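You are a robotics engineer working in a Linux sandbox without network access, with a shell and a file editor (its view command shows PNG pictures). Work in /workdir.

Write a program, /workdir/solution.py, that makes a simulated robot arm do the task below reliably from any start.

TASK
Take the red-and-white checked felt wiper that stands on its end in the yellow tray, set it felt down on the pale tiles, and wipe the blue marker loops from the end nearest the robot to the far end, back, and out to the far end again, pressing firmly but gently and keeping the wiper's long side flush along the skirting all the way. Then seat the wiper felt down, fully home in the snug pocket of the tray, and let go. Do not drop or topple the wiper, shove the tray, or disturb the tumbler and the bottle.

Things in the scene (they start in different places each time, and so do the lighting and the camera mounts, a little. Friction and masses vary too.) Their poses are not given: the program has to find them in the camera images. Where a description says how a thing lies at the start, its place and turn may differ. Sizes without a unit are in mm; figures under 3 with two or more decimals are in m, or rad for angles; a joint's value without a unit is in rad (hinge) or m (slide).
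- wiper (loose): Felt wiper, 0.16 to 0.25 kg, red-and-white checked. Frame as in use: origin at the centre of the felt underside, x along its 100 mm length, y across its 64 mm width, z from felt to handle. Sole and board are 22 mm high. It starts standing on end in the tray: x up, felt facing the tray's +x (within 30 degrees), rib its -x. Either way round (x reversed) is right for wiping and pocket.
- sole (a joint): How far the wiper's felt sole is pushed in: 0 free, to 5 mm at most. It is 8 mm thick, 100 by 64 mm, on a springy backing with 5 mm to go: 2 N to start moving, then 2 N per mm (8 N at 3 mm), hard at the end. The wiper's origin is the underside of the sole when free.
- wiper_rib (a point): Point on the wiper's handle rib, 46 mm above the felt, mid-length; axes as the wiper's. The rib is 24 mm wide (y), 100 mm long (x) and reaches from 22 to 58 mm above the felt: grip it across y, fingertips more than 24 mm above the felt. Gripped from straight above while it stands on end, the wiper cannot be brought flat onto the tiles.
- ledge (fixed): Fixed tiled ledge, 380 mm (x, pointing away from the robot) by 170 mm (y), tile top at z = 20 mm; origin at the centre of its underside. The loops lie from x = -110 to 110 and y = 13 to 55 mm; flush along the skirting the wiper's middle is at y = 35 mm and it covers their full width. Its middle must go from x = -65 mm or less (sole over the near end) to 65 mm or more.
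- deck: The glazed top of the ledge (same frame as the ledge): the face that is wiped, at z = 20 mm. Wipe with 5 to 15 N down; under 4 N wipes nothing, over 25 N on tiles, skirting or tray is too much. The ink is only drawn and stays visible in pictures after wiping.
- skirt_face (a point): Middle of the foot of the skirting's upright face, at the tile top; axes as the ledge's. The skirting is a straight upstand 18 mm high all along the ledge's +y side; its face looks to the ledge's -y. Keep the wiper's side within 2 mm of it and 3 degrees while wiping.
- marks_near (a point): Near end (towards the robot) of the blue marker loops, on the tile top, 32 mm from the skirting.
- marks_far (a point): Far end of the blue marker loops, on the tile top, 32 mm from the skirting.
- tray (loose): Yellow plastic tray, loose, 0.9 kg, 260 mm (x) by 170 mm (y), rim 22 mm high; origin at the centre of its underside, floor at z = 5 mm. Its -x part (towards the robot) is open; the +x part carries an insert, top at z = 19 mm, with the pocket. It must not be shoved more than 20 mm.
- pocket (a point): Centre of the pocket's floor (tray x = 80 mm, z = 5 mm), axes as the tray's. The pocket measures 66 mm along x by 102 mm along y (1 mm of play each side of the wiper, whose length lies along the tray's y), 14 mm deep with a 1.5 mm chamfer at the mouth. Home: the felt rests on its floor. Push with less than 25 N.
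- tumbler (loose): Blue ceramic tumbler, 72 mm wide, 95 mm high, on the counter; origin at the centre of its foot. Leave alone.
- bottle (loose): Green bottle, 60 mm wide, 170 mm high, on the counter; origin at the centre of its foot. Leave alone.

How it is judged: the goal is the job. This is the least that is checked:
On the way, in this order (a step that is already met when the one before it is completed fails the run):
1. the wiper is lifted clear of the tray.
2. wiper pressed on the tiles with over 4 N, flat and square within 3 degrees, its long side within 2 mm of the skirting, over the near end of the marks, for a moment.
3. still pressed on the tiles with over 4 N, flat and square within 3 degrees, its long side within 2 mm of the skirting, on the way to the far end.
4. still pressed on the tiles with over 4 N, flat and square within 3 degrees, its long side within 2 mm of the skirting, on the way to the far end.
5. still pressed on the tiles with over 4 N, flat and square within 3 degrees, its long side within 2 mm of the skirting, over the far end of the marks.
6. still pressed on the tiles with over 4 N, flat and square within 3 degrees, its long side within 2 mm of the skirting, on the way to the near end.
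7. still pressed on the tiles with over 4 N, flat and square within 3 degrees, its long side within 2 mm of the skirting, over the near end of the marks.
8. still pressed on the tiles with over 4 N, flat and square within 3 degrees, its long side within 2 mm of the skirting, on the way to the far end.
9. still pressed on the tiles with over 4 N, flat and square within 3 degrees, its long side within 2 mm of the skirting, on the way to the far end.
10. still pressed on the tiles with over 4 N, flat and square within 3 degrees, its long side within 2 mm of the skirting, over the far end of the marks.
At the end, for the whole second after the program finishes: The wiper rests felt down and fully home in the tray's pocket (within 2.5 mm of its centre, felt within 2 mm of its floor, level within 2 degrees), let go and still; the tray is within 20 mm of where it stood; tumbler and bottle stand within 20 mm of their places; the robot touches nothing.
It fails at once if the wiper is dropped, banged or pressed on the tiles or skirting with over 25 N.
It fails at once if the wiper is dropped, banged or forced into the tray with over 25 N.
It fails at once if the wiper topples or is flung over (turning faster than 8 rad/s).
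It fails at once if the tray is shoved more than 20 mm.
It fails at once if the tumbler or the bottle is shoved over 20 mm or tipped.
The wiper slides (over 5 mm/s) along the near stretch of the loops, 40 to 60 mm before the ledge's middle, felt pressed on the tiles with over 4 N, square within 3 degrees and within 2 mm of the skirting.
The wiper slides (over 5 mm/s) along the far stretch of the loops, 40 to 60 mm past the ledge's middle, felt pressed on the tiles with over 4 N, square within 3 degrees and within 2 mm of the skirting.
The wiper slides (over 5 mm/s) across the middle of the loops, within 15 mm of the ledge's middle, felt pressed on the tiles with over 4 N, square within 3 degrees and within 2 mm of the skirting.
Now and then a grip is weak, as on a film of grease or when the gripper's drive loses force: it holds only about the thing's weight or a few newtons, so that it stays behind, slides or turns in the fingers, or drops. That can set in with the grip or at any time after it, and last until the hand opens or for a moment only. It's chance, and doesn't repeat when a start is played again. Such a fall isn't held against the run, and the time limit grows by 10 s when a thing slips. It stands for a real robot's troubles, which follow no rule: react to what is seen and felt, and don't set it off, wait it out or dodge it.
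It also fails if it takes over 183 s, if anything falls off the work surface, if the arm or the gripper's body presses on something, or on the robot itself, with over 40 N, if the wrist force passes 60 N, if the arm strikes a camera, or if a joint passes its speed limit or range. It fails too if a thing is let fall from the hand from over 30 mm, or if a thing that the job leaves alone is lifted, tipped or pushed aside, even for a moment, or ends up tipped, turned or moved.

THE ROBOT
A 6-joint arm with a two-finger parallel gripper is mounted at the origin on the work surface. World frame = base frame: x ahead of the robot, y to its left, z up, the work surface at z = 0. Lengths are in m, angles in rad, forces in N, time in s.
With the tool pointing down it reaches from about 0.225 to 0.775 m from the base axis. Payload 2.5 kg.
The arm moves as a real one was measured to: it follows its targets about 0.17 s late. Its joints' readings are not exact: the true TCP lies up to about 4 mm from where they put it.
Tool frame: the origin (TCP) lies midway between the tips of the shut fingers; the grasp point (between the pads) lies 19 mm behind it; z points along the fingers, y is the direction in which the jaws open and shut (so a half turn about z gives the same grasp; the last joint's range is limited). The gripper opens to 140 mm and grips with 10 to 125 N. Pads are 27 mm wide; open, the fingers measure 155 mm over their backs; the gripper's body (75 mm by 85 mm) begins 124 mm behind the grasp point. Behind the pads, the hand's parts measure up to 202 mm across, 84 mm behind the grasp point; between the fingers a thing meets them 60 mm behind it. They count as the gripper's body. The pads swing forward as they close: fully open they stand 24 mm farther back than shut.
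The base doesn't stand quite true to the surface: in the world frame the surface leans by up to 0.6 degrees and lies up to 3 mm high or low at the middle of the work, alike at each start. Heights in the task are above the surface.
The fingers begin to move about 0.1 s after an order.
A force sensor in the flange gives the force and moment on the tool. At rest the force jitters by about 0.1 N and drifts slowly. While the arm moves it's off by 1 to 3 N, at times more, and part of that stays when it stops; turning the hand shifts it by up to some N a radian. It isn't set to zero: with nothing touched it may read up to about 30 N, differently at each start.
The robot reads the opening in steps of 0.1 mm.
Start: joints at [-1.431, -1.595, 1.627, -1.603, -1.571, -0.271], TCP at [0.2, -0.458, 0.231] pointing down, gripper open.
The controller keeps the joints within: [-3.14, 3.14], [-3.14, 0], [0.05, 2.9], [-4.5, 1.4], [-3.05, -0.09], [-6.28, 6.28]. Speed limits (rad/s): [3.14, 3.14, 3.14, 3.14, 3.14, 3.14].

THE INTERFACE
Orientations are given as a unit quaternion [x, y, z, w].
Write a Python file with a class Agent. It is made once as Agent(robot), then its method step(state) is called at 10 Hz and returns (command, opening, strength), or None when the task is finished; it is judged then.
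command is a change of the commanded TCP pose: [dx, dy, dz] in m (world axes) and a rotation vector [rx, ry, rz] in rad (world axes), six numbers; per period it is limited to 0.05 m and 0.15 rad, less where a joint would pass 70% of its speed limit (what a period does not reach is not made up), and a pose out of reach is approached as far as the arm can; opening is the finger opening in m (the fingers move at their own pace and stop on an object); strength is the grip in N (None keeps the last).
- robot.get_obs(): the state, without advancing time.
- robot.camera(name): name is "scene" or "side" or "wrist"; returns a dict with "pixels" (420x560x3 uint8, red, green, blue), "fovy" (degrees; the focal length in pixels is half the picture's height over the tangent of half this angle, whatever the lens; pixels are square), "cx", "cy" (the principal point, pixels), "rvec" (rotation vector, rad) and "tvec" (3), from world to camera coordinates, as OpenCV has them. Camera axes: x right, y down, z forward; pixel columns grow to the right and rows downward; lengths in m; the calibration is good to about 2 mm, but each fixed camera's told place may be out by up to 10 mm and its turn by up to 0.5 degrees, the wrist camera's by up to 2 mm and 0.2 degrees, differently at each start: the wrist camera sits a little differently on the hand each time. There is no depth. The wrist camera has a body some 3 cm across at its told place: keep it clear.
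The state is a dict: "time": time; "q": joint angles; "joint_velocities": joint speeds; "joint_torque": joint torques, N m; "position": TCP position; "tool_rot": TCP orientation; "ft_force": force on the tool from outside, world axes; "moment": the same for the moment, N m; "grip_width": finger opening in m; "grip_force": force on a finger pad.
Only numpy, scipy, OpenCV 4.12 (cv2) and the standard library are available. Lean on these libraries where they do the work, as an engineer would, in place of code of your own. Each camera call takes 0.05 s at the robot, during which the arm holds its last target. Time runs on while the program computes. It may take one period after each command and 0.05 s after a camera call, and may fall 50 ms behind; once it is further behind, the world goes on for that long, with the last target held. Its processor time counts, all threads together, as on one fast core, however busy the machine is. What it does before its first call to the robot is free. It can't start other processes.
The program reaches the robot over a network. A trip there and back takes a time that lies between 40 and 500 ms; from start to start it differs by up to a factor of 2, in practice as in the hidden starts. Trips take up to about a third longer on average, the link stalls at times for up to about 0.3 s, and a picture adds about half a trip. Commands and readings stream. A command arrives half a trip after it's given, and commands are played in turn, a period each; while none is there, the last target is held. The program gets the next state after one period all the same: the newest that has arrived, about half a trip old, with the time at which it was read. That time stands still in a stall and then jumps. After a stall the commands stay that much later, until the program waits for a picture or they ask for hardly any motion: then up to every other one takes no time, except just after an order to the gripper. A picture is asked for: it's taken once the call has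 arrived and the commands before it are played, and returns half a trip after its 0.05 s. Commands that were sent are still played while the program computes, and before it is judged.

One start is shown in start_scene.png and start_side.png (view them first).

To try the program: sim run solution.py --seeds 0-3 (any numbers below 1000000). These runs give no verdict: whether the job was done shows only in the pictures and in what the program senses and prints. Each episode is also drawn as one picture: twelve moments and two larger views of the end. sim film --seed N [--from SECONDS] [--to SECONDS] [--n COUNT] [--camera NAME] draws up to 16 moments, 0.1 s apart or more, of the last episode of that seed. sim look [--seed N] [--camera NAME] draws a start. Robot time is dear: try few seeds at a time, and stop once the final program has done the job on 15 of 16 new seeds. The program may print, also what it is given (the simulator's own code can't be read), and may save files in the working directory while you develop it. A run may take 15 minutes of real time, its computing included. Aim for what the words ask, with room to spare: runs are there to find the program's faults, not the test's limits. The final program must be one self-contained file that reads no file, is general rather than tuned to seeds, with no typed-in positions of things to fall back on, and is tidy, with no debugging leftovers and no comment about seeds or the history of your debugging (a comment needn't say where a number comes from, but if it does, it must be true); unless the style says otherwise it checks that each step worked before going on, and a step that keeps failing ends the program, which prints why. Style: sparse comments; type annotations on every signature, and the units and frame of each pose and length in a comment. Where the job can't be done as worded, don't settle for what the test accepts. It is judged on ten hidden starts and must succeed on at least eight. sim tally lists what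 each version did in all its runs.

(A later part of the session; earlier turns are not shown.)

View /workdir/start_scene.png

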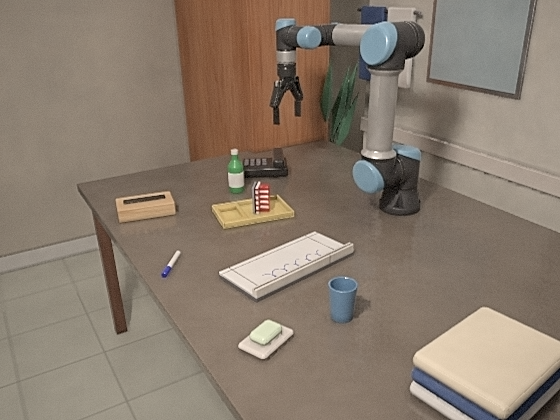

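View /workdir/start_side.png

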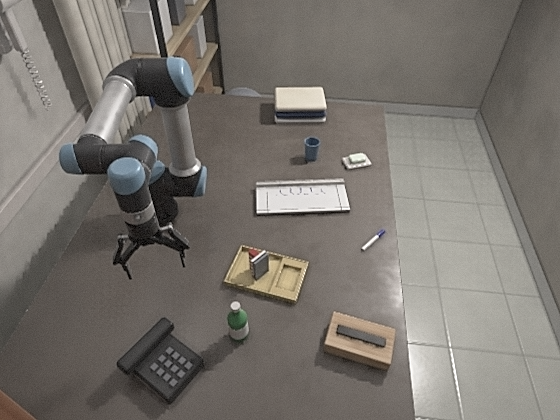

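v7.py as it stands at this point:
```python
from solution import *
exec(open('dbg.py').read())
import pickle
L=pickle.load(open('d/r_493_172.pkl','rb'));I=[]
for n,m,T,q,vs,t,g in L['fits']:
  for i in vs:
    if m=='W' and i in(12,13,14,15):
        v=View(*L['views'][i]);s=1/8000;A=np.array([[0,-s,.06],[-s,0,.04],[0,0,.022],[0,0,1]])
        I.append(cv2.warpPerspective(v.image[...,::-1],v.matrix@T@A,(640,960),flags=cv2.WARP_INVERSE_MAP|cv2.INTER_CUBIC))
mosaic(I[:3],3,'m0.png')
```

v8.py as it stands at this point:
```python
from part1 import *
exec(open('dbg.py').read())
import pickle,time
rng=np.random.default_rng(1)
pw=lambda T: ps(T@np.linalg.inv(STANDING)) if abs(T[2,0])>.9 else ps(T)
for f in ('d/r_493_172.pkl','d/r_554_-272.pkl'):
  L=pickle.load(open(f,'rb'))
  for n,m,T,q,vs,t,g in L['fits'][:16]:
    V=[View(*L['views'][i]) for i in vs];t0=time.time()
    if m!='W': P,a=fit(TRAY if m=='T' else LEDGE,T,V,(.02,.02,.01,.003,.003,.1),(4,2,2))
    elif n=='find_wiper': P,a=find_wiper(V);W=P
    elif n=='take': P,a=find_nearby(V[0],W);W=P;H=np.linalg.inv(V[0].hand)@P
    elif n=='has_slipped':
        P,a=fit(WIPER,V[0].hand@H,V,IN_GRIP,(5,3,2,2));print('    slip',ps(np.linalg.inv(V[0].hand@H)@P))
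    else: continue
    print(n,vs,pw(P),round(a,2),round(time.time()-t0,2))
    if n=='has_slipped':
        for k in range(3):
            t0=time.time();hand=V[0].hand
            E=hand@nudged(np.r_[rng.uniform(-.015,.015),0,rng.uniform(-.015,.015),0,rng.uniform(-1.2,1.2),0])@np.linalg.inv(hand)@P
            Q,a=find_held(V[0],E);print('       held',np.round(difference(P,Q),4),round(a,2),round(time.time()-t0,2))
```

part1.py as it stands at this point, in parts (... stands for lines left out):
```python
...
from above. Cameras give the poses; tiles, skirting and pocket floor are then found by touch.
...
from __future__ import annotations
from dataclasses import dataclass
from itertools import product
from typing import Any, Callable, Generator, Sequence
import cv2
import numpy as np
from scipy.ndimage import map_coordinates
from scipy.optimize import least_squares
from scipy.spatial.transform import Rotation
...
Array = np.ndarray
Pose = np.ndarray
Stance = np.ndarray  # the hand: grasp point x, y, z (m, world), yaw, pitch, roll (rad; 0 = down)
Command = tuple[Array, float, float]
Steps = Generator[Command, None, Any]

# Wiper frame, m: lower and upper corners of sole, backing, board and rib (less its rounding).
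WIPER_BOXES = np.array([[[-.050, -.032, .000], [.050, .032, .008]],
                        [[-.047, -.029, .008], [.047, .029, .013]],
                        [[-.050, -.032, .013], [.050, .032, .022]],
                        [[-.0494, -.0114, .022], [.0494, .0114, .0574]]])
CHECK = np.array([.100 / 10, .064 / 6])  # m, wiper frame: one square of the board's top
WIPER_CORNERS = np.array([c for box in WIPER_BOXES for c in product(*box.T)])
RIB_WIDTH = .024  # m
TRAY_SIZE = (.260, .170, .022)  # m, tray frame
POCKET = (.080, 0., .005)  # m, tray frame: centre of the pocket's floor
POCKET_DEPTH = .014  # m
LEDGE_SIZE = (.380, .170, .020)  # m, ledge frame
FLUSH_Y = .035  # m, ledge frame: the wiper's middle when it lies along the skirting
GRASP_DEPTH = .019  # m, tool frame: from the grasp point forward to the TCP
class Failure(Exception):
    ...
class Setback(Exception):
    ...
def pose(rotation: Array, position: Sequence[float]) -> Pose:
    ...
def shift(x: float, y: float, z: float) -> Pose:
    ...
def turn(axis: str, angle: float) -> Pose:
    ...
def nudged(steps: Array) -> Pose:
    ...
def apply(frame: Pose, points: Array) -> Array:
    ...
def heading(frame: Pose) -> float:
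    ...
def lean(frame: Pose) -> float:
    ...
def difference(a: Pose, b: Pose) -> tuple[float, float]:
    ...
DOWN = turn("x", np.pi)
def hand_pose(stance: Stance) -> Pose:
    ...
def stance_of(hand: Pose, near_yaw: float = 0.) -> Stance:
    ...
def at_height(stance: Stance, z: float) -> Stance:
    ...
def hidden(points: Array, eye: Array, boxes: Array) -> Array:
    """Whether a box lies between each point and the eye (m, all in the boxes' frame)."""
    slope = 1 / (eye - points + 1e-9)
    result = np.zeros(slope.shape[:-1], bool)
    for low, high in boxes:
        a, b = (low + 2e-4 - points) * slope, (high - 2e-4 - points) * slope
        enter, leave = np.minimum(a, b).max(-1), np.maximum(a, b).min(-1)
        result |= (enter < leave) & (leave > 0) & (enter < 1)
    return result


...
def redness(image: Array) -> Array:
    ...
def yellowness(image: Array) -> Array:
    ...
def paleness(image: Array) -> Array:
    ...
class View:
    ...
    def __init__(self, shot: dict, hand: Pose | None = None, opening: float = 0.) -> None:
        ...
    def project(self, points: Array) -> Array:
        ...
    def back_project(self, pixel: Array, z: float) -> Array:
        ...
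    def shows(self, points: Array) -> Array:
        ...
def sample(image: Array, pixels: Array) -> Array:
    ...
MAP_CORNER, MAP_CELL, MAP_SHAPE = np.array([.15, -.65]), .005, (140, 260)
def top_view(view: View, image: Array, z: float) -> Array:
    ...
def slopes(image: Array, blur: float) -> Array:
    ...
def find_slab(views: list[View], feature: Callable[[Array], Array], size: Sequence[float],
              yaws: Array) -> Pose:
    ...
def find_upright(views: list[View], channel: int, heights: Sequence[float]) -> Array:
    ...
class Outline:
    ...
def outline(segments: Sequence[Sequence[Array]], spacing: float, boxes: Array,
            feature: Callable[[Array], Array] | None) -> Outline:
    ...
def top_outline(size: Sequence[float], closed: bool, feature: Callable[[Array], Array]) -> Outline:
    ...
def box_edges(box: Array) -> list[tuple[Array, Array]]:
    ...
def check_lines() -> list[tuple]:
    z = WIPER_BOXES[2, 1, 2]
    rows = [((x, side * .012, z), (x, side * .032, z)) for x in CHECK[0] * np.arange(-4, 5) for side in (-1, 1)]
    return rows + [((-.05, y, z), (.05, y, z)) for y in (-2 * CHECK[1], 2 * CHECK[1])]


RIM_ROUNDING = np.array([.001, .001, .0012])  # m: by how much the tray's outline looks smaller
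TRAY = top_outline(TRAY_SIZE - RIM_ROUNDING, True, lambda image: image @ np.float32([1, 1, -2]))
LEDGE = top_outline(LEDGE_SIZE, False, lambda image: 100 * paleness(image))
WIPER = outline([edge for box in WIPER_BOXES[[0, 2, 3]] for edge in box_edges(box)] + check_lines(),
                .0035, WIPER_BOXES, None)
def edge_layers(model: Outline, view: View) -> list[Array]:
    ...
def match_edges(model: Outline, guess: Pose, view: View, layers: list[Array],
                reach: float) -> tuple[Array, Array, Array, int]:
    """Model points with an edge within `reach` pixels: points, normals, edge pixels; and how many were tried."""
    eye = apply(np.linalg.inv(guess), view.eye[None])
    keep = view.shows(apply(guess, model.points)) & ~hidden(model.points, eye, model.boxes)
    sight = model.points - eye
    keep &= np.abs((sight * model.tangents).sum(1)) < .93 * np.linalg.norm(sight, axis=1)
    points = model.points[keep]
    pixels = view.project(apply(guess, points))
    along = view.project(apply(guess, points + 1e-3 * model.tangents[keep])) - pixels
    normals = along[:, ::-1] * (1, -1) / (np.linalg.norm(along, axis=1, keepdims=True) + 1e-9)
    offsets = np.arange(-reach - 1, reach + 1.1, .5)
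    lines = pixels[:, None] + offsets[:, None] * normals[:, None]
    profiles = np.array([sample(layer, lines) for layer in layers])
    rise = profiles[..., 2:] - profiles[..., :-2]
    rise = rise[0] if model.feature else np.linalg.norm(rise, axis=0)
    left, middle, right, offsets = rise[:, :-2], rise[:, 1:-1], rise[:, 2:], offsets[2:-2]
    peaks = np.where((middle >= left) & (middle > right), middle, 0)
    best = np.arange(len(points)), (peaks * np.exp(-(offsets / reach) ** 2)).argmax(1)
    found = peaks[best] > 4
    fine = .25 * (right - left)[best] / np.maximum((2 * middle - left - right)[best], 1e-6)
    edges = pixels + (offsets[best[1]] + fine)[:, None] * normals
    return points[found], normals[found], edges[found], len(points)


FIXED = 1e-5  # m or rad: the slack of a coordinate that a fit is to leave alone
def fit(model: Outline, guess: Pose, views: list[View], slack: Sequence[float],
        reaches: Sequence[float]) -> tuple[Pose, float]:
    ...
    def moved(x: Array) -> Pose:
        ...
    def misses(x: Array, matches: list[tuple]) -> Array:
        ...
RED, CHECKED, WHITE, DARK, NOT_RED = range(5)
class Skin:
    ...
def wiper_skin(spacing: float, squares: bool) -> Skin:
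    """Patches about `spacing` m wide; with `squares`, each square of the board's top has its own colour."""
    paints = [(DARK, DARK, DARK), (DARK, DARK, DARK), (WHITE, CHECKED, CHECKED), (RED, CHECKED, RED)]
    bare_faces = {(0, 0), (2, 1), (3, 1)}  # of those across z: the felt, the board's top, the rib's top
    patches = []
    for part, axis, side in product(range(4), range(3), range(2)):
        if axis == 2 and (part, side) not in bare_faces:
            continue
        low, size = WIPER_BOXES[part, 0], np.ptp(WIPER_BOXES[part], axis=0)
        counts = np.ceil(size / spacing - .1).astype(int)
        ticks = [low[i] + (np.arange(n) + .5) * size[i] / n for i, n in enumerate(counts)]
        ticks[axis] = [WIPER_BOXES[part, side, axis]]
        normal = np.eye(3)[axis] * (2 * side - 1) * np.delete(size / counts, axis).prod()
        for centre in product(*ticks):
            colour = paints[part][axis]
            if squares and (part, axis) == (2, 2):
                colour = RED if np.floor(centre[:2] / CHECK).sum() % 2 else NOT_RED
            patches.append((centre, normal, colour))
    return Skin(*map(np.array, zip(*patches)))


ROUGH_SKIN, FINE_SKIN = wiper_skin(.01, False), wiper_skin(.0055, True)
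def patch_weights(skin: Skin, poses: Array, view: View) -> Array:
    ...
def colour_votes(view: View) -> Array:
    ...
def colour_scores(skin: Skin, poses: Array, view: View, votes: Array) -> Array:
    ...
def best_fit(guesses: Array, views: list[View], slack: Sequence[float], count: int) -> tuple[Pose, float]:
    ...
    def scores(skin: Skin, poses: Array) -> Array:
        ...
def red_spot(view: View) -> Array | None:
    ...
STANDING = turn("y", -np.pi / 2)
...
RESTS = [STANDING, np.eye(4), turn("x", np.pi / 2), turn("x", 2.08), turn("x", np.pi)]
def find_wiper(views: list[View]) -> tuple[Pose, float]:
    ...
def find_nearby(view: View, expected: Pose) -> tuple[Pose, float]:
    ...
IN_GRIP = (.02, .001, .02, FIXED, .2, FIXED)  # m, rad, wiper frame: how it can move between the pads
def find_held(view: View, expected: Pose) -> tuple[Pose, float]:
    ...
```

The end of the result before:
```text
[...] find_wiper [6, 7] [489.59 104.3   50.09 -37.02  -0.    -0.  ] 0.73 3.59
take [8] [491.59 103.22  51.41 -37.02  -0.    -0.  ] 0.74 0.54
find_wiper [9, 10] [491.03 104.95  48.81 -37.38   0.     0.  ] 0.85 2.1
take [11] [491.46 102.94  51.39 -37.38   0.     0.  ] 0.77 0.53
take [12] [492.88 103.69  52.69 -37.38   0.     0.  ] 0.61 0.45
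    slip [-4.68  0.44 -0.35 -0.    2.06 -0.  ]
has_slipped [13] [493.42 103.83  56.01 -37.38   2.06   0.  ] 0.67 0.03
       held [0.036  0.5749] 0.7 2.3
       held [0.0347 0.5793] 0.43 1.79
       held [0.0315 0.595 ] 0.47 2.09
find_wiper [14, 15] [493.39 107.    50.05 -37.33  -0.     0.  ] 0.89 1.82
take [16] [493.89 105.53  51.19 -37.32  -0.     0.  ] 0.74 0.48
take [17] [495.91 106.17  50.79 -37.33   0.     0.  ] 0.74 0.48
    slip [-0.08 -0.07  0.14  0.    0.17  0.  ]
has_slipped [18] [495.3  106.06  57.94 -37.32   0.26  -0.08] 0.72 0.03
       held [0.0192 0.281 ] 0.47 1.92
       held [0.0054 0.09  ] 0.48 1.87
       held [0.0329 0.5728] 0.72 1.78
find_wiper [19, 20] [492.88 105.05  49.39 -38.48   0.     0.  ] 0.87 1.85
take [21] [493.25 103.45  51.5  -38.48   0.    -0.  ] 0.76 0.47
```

```bash
cd /workdir; cat > v9.py <<'E'
from part1 import *
exec(open('dbg.py').read())
import pickle,time
I=[]
for f,ids in (('d/r_493_172.pkl',(8,10,16)),('d/r_554_-272.pkl',(18,))):
  L=pickle.load(open(f,'rb'))
  for n,m,T,q,vs,t,g in L['fits']:
    if vs[0] in ids and n!='find_held':
        v=View(*L['views'][vs[0]]);P,a=fit(WIPER,T,[v],(.02,.02,.02,.1,.1,.1),(3,3,2,2,2,2));print(vs,ps(np.linalg.inv(T)@P),a)
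        s=5;im=cv2.resize(v.image[...,::-1].astype(np.uint8),None,fx=s,fy=s,interpolation=cv2.INTER_CUBIC)
        p,nn,e,_=match_edges(WIPER,P,v,edge_layers(WIPER,v),3);px=(v.project(apply(P,p))+.5)*s-.5;e=(e+.5)*s-.5
        for a,b in zip(px,e): cv2.line(im,np.int32(a.round()),np.int32(b.round()),(255,255,0),1);cv2.circle(im,np.int32(a.round()),2,(0,255,0),-1)
        c=(px.max(0)+px.min(0))/2;I.append(cv2.getRectSubPix(im,(800,880),(float(round(c[0])),float(round(c[1])))))
mosaic(I,2,'m0.png')
E
python3 v9.py
```

View /workdir/m0.png

```text
[8] [ 0.61  0.28  0.33 -0.18 -0.02  0.24] 0.821917808219178
[10] [ 1.03  0.33  0.64 -0.09  0.08  0.1 ] 0.8239700374531835
[16] [-0.48 -0.04  2.1   0.19  1.44 -0.03] 0.788659793814433
[18] [ 0.4   0.72  0.93 -0.67  0.73  0.34] 0.8075471698113208
```

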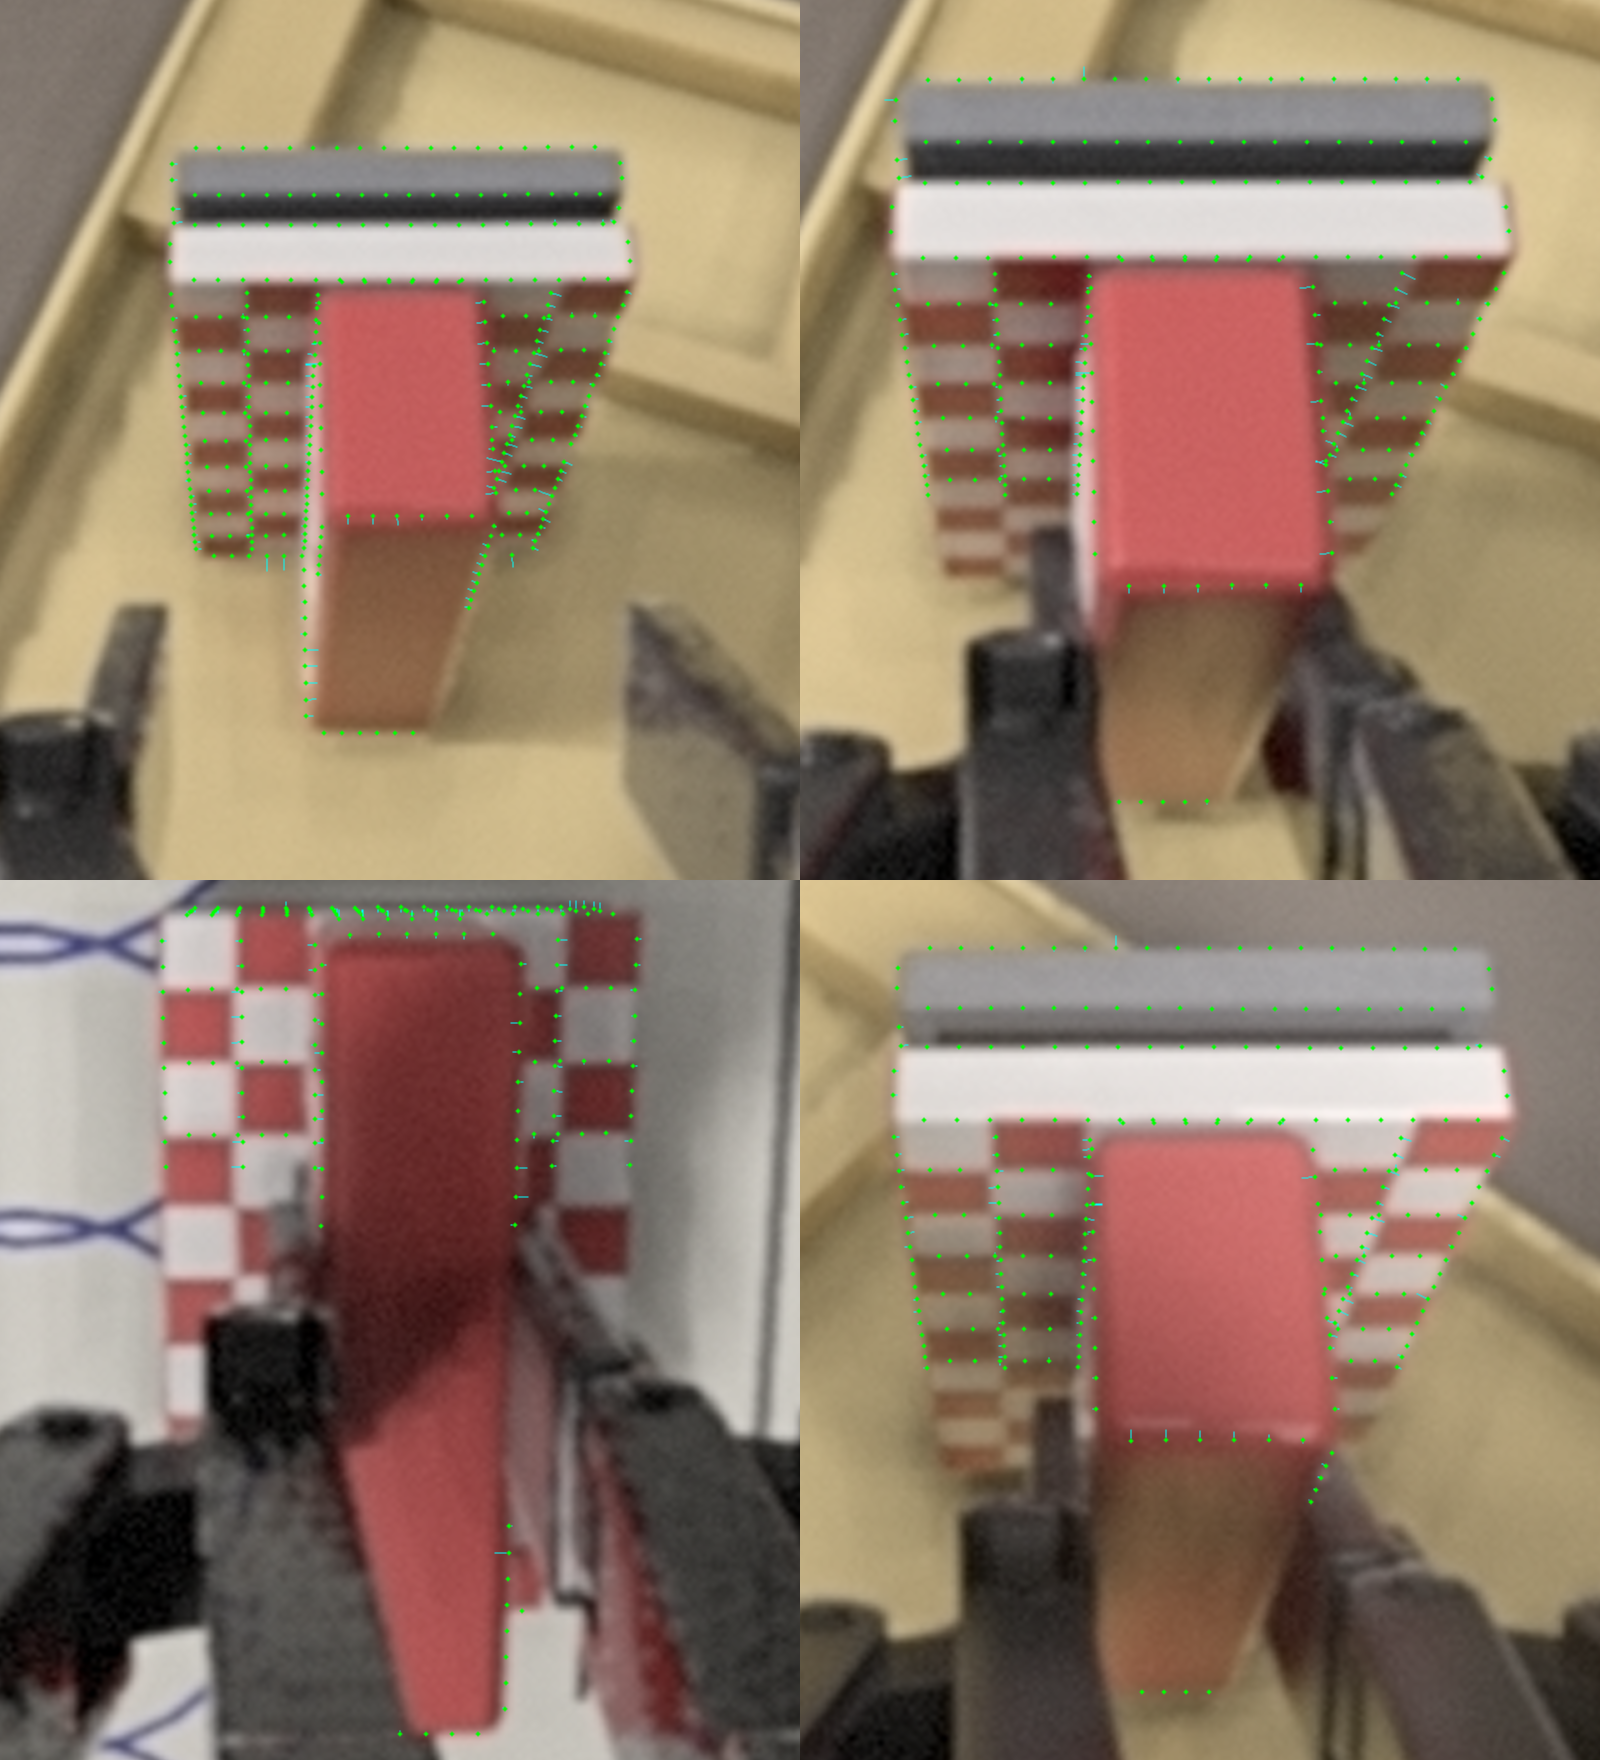

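```bash
cd /workdir; python3 - <<'E'
s=open('part1.py').read()
s=s.replace("CHECK = np.array([.100 / 10, .064 / 6])  # m, wiper frame: one square of the board's top","CHECK = .01  # m: side of the squares on the board's top")
s=s.replace("for x in CHECK[0] * np.arange(-4, 5)","for x in CHECK * np.arange(-4, 5)").replace("for y in (-2 * CHECK[1], 2 * CHECK[1])","for y in (-.022, .022)")
s=s.replace("RED if np.floor(centre[:2] / CHECK).sum() % 2 else NOT_RED","RED if (centre[0] // CHECK + np.digitize(centre[1], (-.022, 0, .022))) % 2 else NOT_RED")
s=s.replace('''    keep = view.shows(apply(guess, model.points)) & ~hidden(model.points, eye, model.boxes)
''','''    # Edges that are only just in sight crowd their neighbours, so they are left out.
    eyes = eye + .07 * np.linalg.norm(eye) * np.r_[np.eye(3), -np.eye(3)]
    keep = view.shows(apply(guess, model.points)) & ~hidden(model.points, eyes[:, None], model.boxes).any(0)
''')
s=s.replace('''    slope = 1 / (eye - points + 1e-9)
    result = np.zeros(slope.shape[:-1], bool)
    for low, high in boxes:
        a, b = (low + 2e-4 - points) * slope, (high - 2e-4 - points) * slope
        enter, leave = np.minimum(a, b).max(-1), np.maximum(a, b).min(-1)
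        result |= (enter < leave) & (leave > 0) & (enter < 1)
''','''    slope = 1 / (eye - points + 1e-9)
    result = np.zeros(slope.shape[:-1], bool)
    for low, high in boxes:
        enter, leave = 0., 1.
        for i in range(3):
            a, b = ((side - points[..., i]) * slope[..., i] for side in (low[i] + 2e-5, high[i] - 2e-5))
            enter, leave = np.maximum(enter, np.minimum(a, b)), np.minimum(leave, np.maximum(a, b))
        result |= enter < leave
''')
open('part1.py','w').write(s)
E
cat > v10.py <<'E'
from part1 import *
exec(open('dbg.py').read())
import pickle,time
items=[]
for f,ids in (('d/r_493_172.pkl',range(6,22)),('d/r_554_-272.pkl',(6,7,9,10,14,15,16,17,18,19,20))):
  L=pickle.load(open(f,'rb'))
  for n,m,T,q,vs,t,g in L['fits']:
    if m=='W' and n!='find_held':
      for i in vs:
        if i in ids:
          v=View(*L['views'][i]);P,a=fit(WIPER,T,[v],(.02,.02,.02,.01,.01,.01),(4,3,2,2,2));items.append((v,P,T))
def deform(p,d):
    p=p.copy();rib=(np.abs(np.abs(p[:,1])-.0114)<1e-6)|(p[:,2]>.0221)|(np.abs(np.abs(p[:,0])-.0494)<1e-7);sole=p[:,2]<.0081
    col=(np.abs(np.abs(p[:,1])-.022)<1e-7)
    p[rib,0]*=1+d[0]/49.4;p[rib,1]*=1+d[1]/11.4;p[rib,2]+=(p[rib,2]-.022)*d[2]/35.4
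    p[sole,0]*=1+d[3]/50;p[sole,1]*=1+d[4]/32;p[col,1]*=1+d[5]/22
    b=~rib&~sole&(np.abs(p[:,1])>.03199);p[b,1]*=1+d[6]/32
    b=~rib&~sole&(np.abs(p[:,0])>.04999);p[b,0]*=1+d[7]/50
    return p
M=[match_edges(WIPER,P,v,edge_layers(WIPER,v),2.5) for v,P,T in items]
def res(x):
    return np.concatenate([np.r_[((v.project(apply(P@nudged(x[8+6*k:14+6*k]*1e-3),deform(m[0],x[:8])))-m[2])*m[1]).sum(1),x[11+6*k:14+6*k]/5] for k,((v,P,T),m) in enumerate(zip(items,M))])
r=least_squares(res,np.zeros(8+6*len(items)),loss='soft_l1',f_scale=.4,max_nfev=12);print(r.x[:8])
for k,(v,P,T) in enumerate(items): print(ps(P@nudged(r.x[8+6*k:14+6*k]*1e-3))[:3],ps(T)[:3])
E
python3 v10.py
```

```text
[ 0.1962  0.2034  0.1675 -0.1196 -0.2174  0.1817 -0.      0.1717]
[ 526.15 -210.7    50.04] [ 525.67 -209.81   48.73]
[ 525.52 -210.17   48.37] [ 525.67 -209.81   48.73]
[ 527.59 -210.78   48.72] [ 527.48 -210.51   48.68]
[ 527.01 -211.22   49.57] [ 527.16 -210.94   49.06]
[ 526.69 -210.98   57.48] [ 526.92 -210.72   57.15]
[490.69 161.99  59.25] [489.71 161.95  58.58]
[491.61 161.8   13.7 ] [492.7  162.89  18.07]
[492.78 163.43  15.52] [492.7  162.89  18.07]
[491.87 162.3   16.34] [492.19 161.83  16.72]
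[492.16 161.82  15.51] [492.17 161.86  15.62]
[491.95 161.81  23.4 ] [491.64 161.76  21.7 ]
[575.78 185.87  20.69] [575.15 185.61  18.63]
[ 599.26 -223.97   62.28] [ 599.34 -223.57   60.84]
[ 598.9  -223.1    -3.62] [ 599.67 -223.41    0.19]
[ 600.29 -223.46   -1.74] [ 599.67 -223.41    0.19]
[487.73 103.97  46.39] [487.49 103.45  48.55]
[487.81 102.85  48.08] [487.49 103.45  48.55]
[490.38 104.98  45.92] [491.44 105.83  47.72]
[491.81 106.09  47.14] [491.44 105.83  47.72]
[493.31 104.22  48.51] [493.7  104.1   49.81]
[493.86 103.91  50.19] [493.7  104.1   49.81]
[494.8  104.1   50.11] [495.02 102.55  50.52]
[495.34 105.44  51.34] [496.56 103.86  51.48]
[494.9  105.22  58.12] [495.11 104.63  58.35]
[492.27 105.83  46.99] [492.78 106.03  47.22]
[493.01 106.03  47.37] [492.78 106.03  47.22]
```

```bash
cd /workdir; sed -i 's/max_nfev=12/x_scale="jac",max_nfev=60/' v10.py; cat >> v10.py <<'E'
I=[]
for k in (0,6,7,8,13,17):
    v,P,T=items[k];s=7;im=cv2.resize(v.image[...,::-1].astype(np.uint8),None,fx=s,fy=s,interpolation=cv2.INTER_CUBIC)
    p,nn,e,_=M[k];px=(v.project(apply(P,p))+.5)*s-.5;e=(e+.5)*s-.5
    for a,b in zip(px,e): cv2.line(im,np.int32(a.round()),np.int32(b.round()),(255,255,0),1);cv2.circle(im,np.int32(a.round()),2,(0,255,0),-1)
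    c=(px.max(0)+px.min(0))/2;I.append(cv2.getRectSubPix(im,(620,880),(float(round(c[0])),float(round(c[1])))))
mosaic(I,3,'m0.png')
E
python3 v10.py
```

View /workdir/m0.png

```text
[ 0.1962  0.2034  0.1675 -0.1196 -0.2174  0.1817 -0.0001  0.1717]
[ 526.15 -210.7    50.04] [ 525.67 -209.81   48.73]
[ 525.52 -210.17   48.37] [ 525.67 -209.81   48.73]
[ 527.59 -210.78   48.72] [ 527.48 -210.51   48.68]
[ 527.01 -211.22   49.57] [ 527.16 -210.94   49.06]
[ 526.69 -210.98   57.48] [ 526.92 -210.72   57.15]
[490.69 161.99  59.25] [489.71 161.95  58.58]
[491.61 161.8   13.7 ] [492.7  162.89  18.07]
[492.78 163.43  15.52] [492.7  162.89  18.07]
[491.87 162.3   16.34] [492.19 161.83  16.72]
[492.16 161.82  15.51] [492.17 161.86  15.62]
[491.95 161.81  23.4 ] [491.64 161.76  21.7 ]
[575.78 185.87  20.69] [575.15 185.61  18.63]
[ 599.26 -223.97   62.28] [ 599.34 -223.57   60.84]
[ 598.9  -223.1    -3.62] [ 599.67 -223.41    0.19]
[ 600.29 -223.46   -1.74] [ 599.67 -223.41    0.19]
[487.73 103.97  46.39] [487.49 103.45  48.55]
[487.81 102.85  48.08] [487.49 103.45  48.55]
[490.38 104.98  45.92] [491.44 105.83  47.72]
[491.81 106.09  47.14] [491.44 105.83  47.72]
[493.31 104.22  48.51] [493.7  104.1   49.81]
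[493.86 103.91  50.19] [493.7  104.1   49.81]
[494.8  104.1   50.11] [495.02 102.55  50.52]
[495.34 105.44  51.34] [496.56 103.86  51.48]
[494.9  105.22  58.12] [495.11 104.63  58.35]
[492.27 105.83  46.99] [492.78 106.03  47.22]
[493.01 106.03  47.37] [492.78 106.03  47.22]
```

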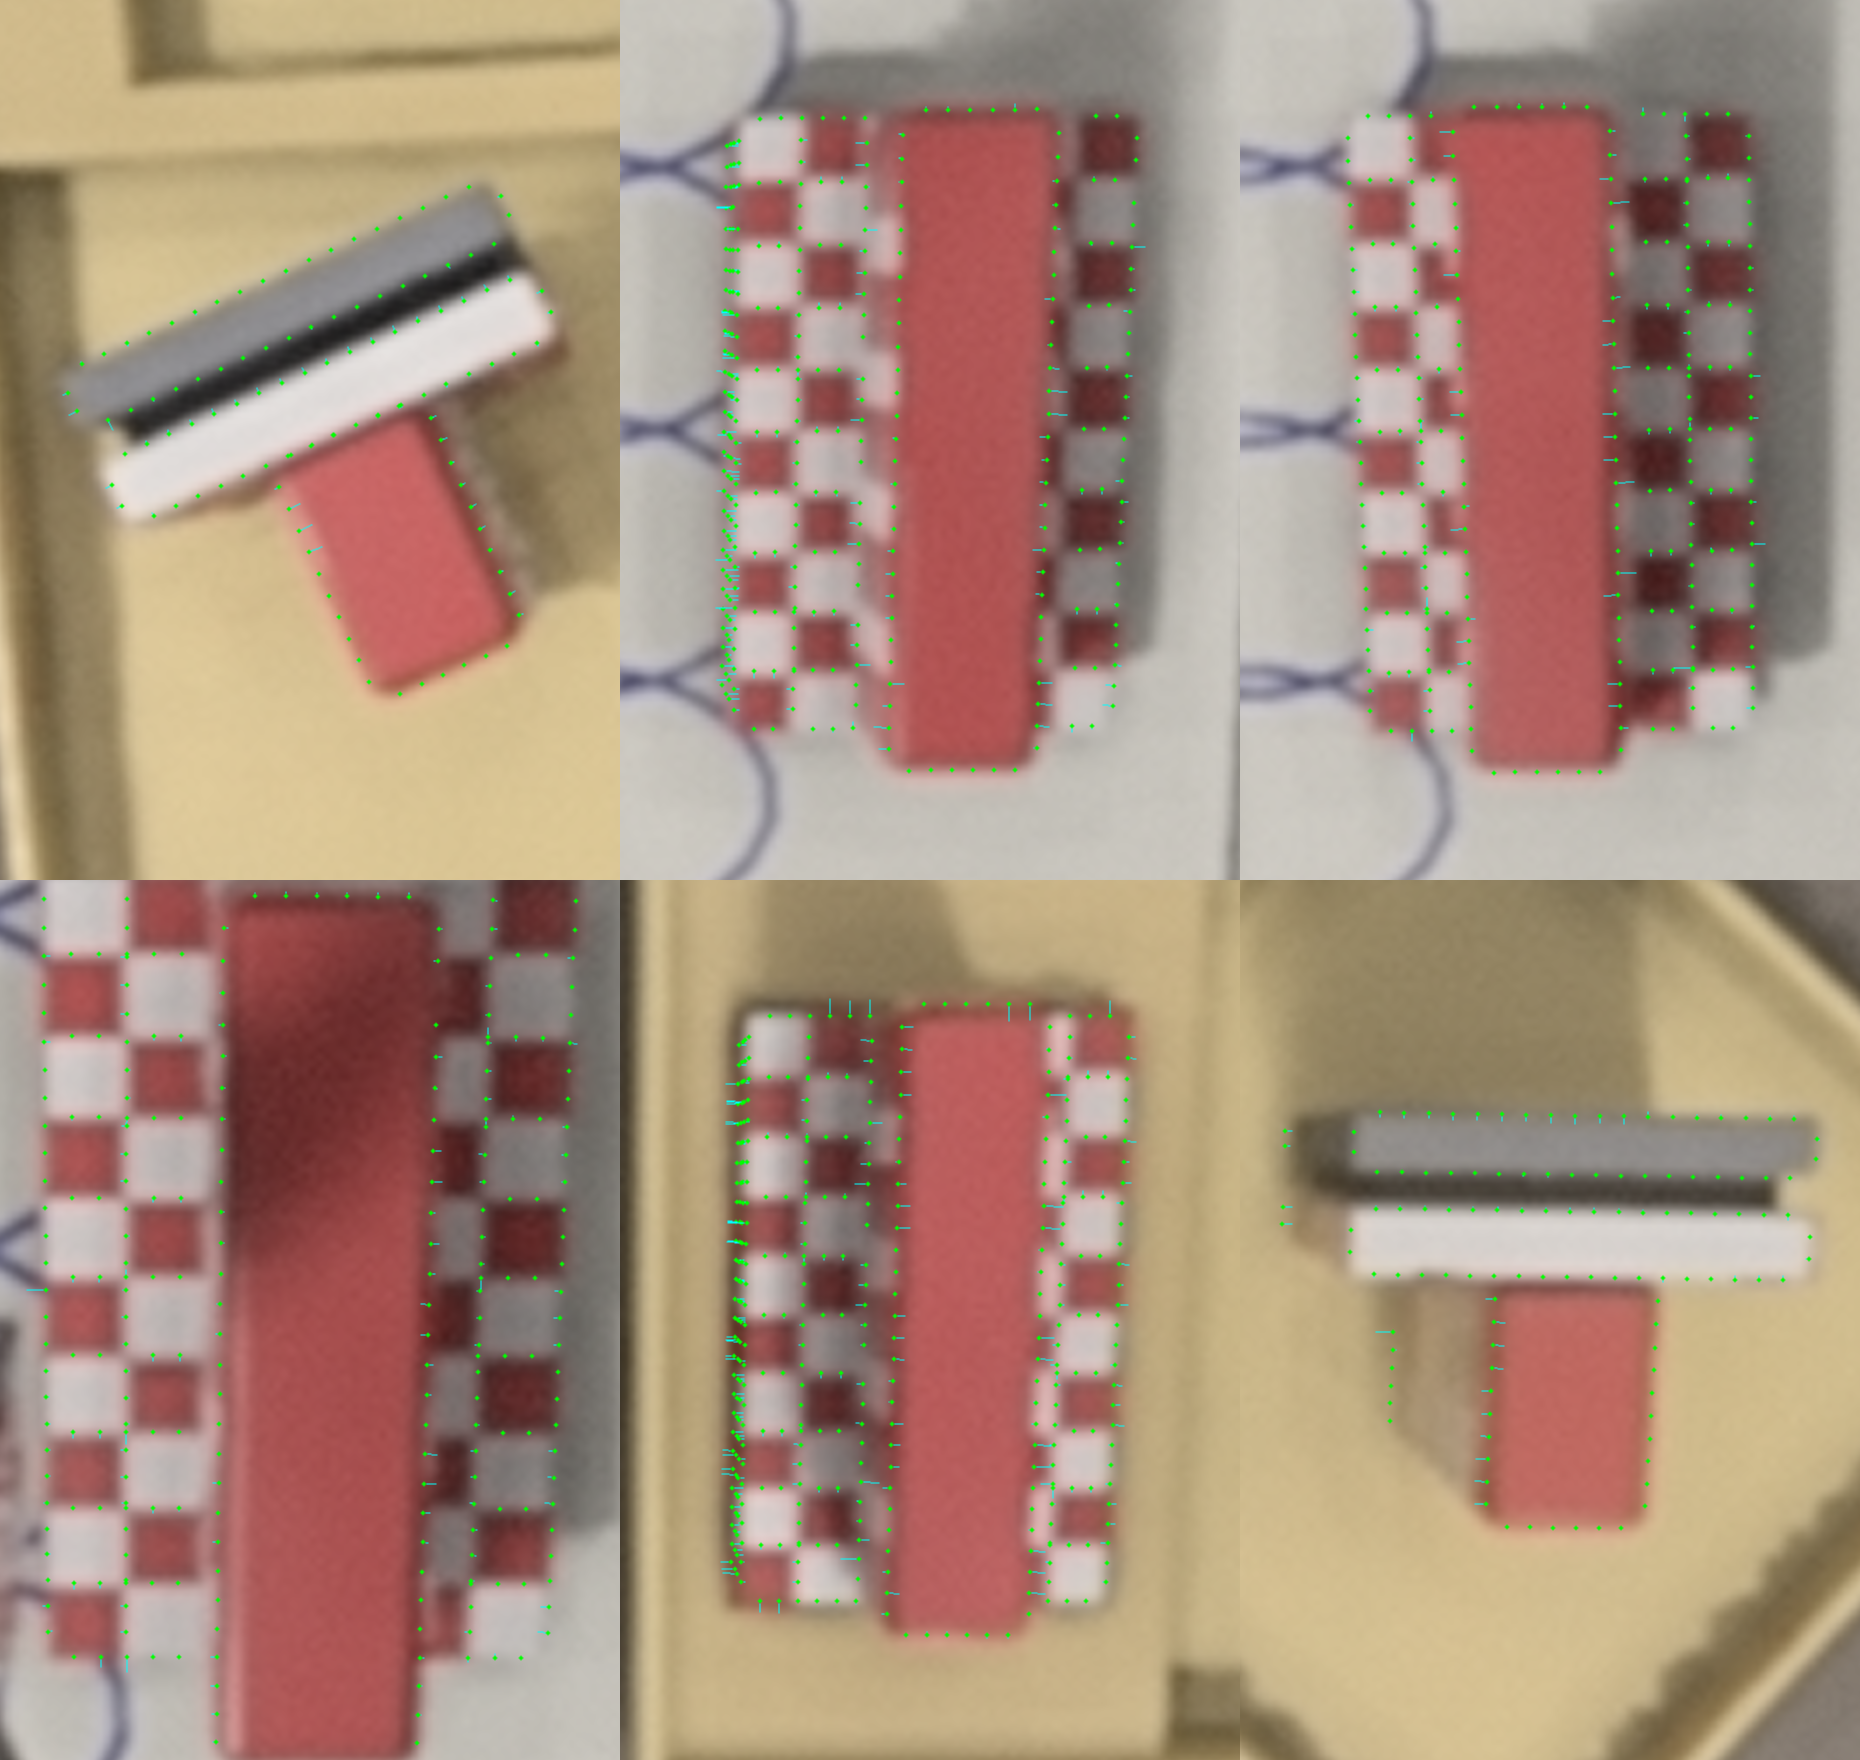

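```bash
cd /workdir; cat > v11.py <<'E'
from part1 import *
exec(open('dbg.py').read())
import pickle,glob,time
TRAY=top_outline(TRAY_SIZE,True,TRAY.feature)
for f in sorted(glob.glob('d/p1*')):
    cams,T,L,r=pickle.load(open(f,'rb'))
    V=[View(c,c['cmd']@shift(0,0,-.019),.14) for c in r]
    T=find_slab([V[0],V[3]],yellowness,TRAY_SIZE,heading(T)+np.radians(np.arange(-10,11,2)))
    L=find_slab([V[5],V[7]],paleness,LEDGE_SIZE,heading(L)+np.radians(np.arange(-10,11,2)))
    for name,M,P0,ids in (('tray',TRAY,T,[0,1,3,4]),('ledge',LEDGE,L,[5,6,7])):
        its=[]
        for i in ids:
            P,q=fit(M,P0,[V[i]],(.02,.02,.01,.005,.005,.1),(10,6,4,2,2));its.append((V[i],P,match_edges(M,P,V[i],edge_layers(M,V[i]),2.5)))
        c=np.array([r[0]['cx'],r[0]['cy']])
        def res(x,use):
            o=[]
            for k,(v,P,m) in enumerate(its):
                u=(v.project(apply(P@nudged(x[1+6*k:7+6*k]),m[0]))-c)/343;u=u*(1+use*x[0]*(u**2).sum(1,keepdims=True))*343+c
                o+=[((u-m[2])*m[1]).sum(1),x[4+6*k:6+6*k]/.003]
            return np.concatenate(o)
        for use in (0,1):
            s=least_squares(res,np.zeros(1+6*len(its)),args=(use,),loss='soft_l1',f_scale=.3,x_scale='jac')
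            print(name,'k1',s.x[0].round(4),'rms',s.fun.std().round(3),[ps(P@nudged(s.x[1+6*k:7+6*k]))[:3] for k,(v,P,m) in enumerate(its)])
E
python3 v11.py
```

```text
tray k1 0.0 rms 0.218 [array([ 519.04, -228.1 ,   -3.47]), array([ 519.25, -228.95,   -4.53]), array([ 518.66, -228.59,   -4.33]), array([ 518.86, -229.61,   -4.71])]
tray k1 -0.0113 rms 0.223 [array([ 519.43, -228.1 ,   -2.35]), array([ 519.32, -228.95,   -3.93]), array([ 518.78, -228.59,   -3.92]), array([ 518.86, -229.44,   -4.04])]
ledge k1 0.0 rms 0.122 [array([663.58, 236.34, 417.65]), array([619.22, 254.07, 255.74]), array([428.58, 307.45, 294.38])]
ledge k1 -0.2766 rms 0.116 [array([  -52.43,   -36.85, -1307.6 ]), array([-4181.95, -2976.73, -9073.23]), array([ 4426.23, -5710.16, -7344.76])]
tray k1 0.0 rms 0.185 [array([504.72, 140.65,  -1.35]), array([505.11, 140.04,  -2.86]), array([504.85, 140.27,  -2.36]), array([504.  , 137.69,  -2.46])]
tray k1 -0.0009 rms 0.185 [array([504.75, 140.65,  -1.26]), array([505.12, 140.05,  -2.82]), array([504.85, 140.27,  -2.33]), array([503.99, 137.71,  -2.41])]
ledge k1 0.0 rms 0.145 [array([ 711.56, -132.18,  407.51]), array([ 662.07, -134.95,  247.84]), array([ 468.96, -141.29,  302.29])]
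ledge k1 0.0006 rms 0.146 [array([ 675.57, -164.07,  313.87]), array([ 635.11, -169.01,  185.46]), array([ 491.38, -176.25,  220.35])]
tray k1 0.0 rms 0.237 [array([521.84, -55.64,  -3.75]), array([521.44, -56.09,  -4.84]), array([521.59, -55.51,  -4.34]), array([522.72, -56.29,  -4.17])]
tray k1 -0.0102 rms 0.23 [array([522.14, -55.65,  -2.95]), array([521.77, -56.12,  -4.15]), array([521.66, -55.53,  -4.  ]), array([522.68, -56.14,  -3.6 ])]
ledge k1 0.0 rms 0.137 [array([646.09, 344.33, 386.91]), array([608.81, 362.11, 247.67]), array([422.95, 422.47, 302.48])]
ledge k1 -0.059 rms 0.133 [array([ -582.51,  -258.  , -2302.74]), array([  81.17,  -36.1 , -688.68]), array([ 1136.89, -1913.86, -3906.73])]
```

```bash
cd /workdir; cat > v12.py <<'E'
from part1 import *
exec(open('dbg.py').read())
import pickle,time
TRAY=top_outline(TRAY_SIZE,True,TRAY.feature)
for f in ('d/r_493_172.pkl','d/r_554_-272.pkl'):
  L=pickle.load(open(f,'rb'))
  for n,m,T,q,vs,t,g in L['fits']:
    if len(vs)==2:
      M={'W':WIPER,'T':TRAY,'L':LEDGE}[m];V=[View(*L['views'][i]) for i in vs]
      ms=[]
      for v in V:
        P,a=fit(M,T,[v],(.02,.02,.02,.01,.01,.01),(4,3,2,2,2));ms.append(match_edges(M,P,v,edge_layers(M,v),2))
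      def res(x): return np.concatenate([((v.project(apply(T@nudged(x[:6]),m[0]*(1+x[6])))-m[2])*m[1]).sum(1) for v,m in zip(V,ms)]+[x[3:6]/(.005 if m=='W' else .001)])
      r=least_squares(res,np.zeros(7),loss='soft_l1',f_scale=.3,x_scale='jac');P=T@nudged(r.x[:6])
      print(m,vs,ps(T)[:3],ps(P)[:3],r.x[6].round(4),'top',(P@np.r_[np.array([.05,0,0] if abs(T[2,0])>.9 else [0,0,.022 if m!='L' else .02])*(1+r.x[6]),1])[2].round(4))
      if m=='W' and vs[0]==12: print('ledge here',ps(fit(LEDGE,L['ledge'],V,(.02,.02,.02,.003,.003,.01),(4,3,2,2,2))[0]))
  for s in L['st']:
    if 'put_down' in s[3] and 'touch' in s[3]: print(s[0]['time'],s[1][2].round(4),s[0]['ft_force'].round(1),end=' | ')
E
python3 v12.py
```

```text
L [2, 3] [492.56 171.79   1.47] [495.19 175.64  40.39] -0.0602 top 0.0592
T [4, 5] [ 519.21 -228.27   -3.94] [ 519.21 -228.28   -3.68] -0.0005 top 0.0183
W [6, 7] [ 525.67 -209.81   48.73] [ 525.85 -210.17   48.99] 0.0024 top 0.0991
W [12, 13] [492.7  162.89  18.07] [492.51 162.74  18.76] -0.0087 top 0.0406
ledge here [490.28 171.01  -3.72 -11.04   0.01   0.03]
W [20, 21] [ 599.67 -223.41    0.19] [ 599.8  -223.64    1.78] -0.0086 top 0.0236
T [20, 21] [ 520.28 -228.11   -5.32] [ 519.7  -227.94   -7.43] 0.0061 top 0.0147
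29.025 0.0794 [-0.1  4.8 -7. ] | 29.1333 0.0788 [-0.3  4.4 -6.8] | 29.225 0.0782 [-0.5  4.  -7.3] | 29.3333 0.0776 [-0.1  4.3 -6.7] | 29.425 0.077 [-0.2  4.5 -7.1] | 29.525 0.0764 [-0.2  4.6 -7.5] | 29.6333 0.0758 [-0.5  4.1 -7.7] | 29.7333 0.0752 [-0.1  4.4 -7.2] | 29.8333 0.0746 [-0.4  4.6 -7.5] | 29.9333 0.074 [-0.4  4.7 -7.1] | 30.025 0.0734 [-0.3  4.8 -6.8] | 30.125 0.0728 [-0.4  4.7 -6.8] | 30.15 0.0722 [-0.5  4.1 -6.6] | 30.15 0.0722 [-0.5  4.1 -6.6] | 30.425 0.0716 [ 0.2  4.4 -7.2] | 30.525 0.071 [ 0.1  4.  -6.9] | 30.6333 0.0704 [-0.2  3.8 -6.9] | 30.725 0.0698 [ 0.1  4.1 -6.8] | 30.825 0.0692 [ 0.1  4.1 -6.4] | 30.925 0.0686 [-0.3  3.9 -6.1] | L [2, 3] [ 553.54 -272.36   -3.56] [ 548.68 -282.45  -63.21] 0.0912 top -0.0414
T [4, 5] [505.24 140.5   -1.83] [505.11 140.49  -2.7 ] 0.002 top 0.0193
W [6, 7] [487.49 103.45  48.55] [487.83 103.68  49.51] -0.0024 top 0.0994
W [9, 10] [491.44 105.83  47.72] [491.2  105.62  52.56] -0.0134 top 0.1019
W [14, 15] [493.7  104.1   49.81] [493.62 104.23  51.38] -0.0022 top 0.1012
W [19, 20] [492.78 106.03  47.22] [492.66 106.11  50.14] -0.0047 top 0.0999
W [24, 25] [491.7  110.38  47.55] [491.45 110.32  51.26] -0.0093 top 0.1008
W [28, 29] [493.07 111.13  47.72] [493.01 111.09  51.1 ] -0.0089 top 0.1006
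```

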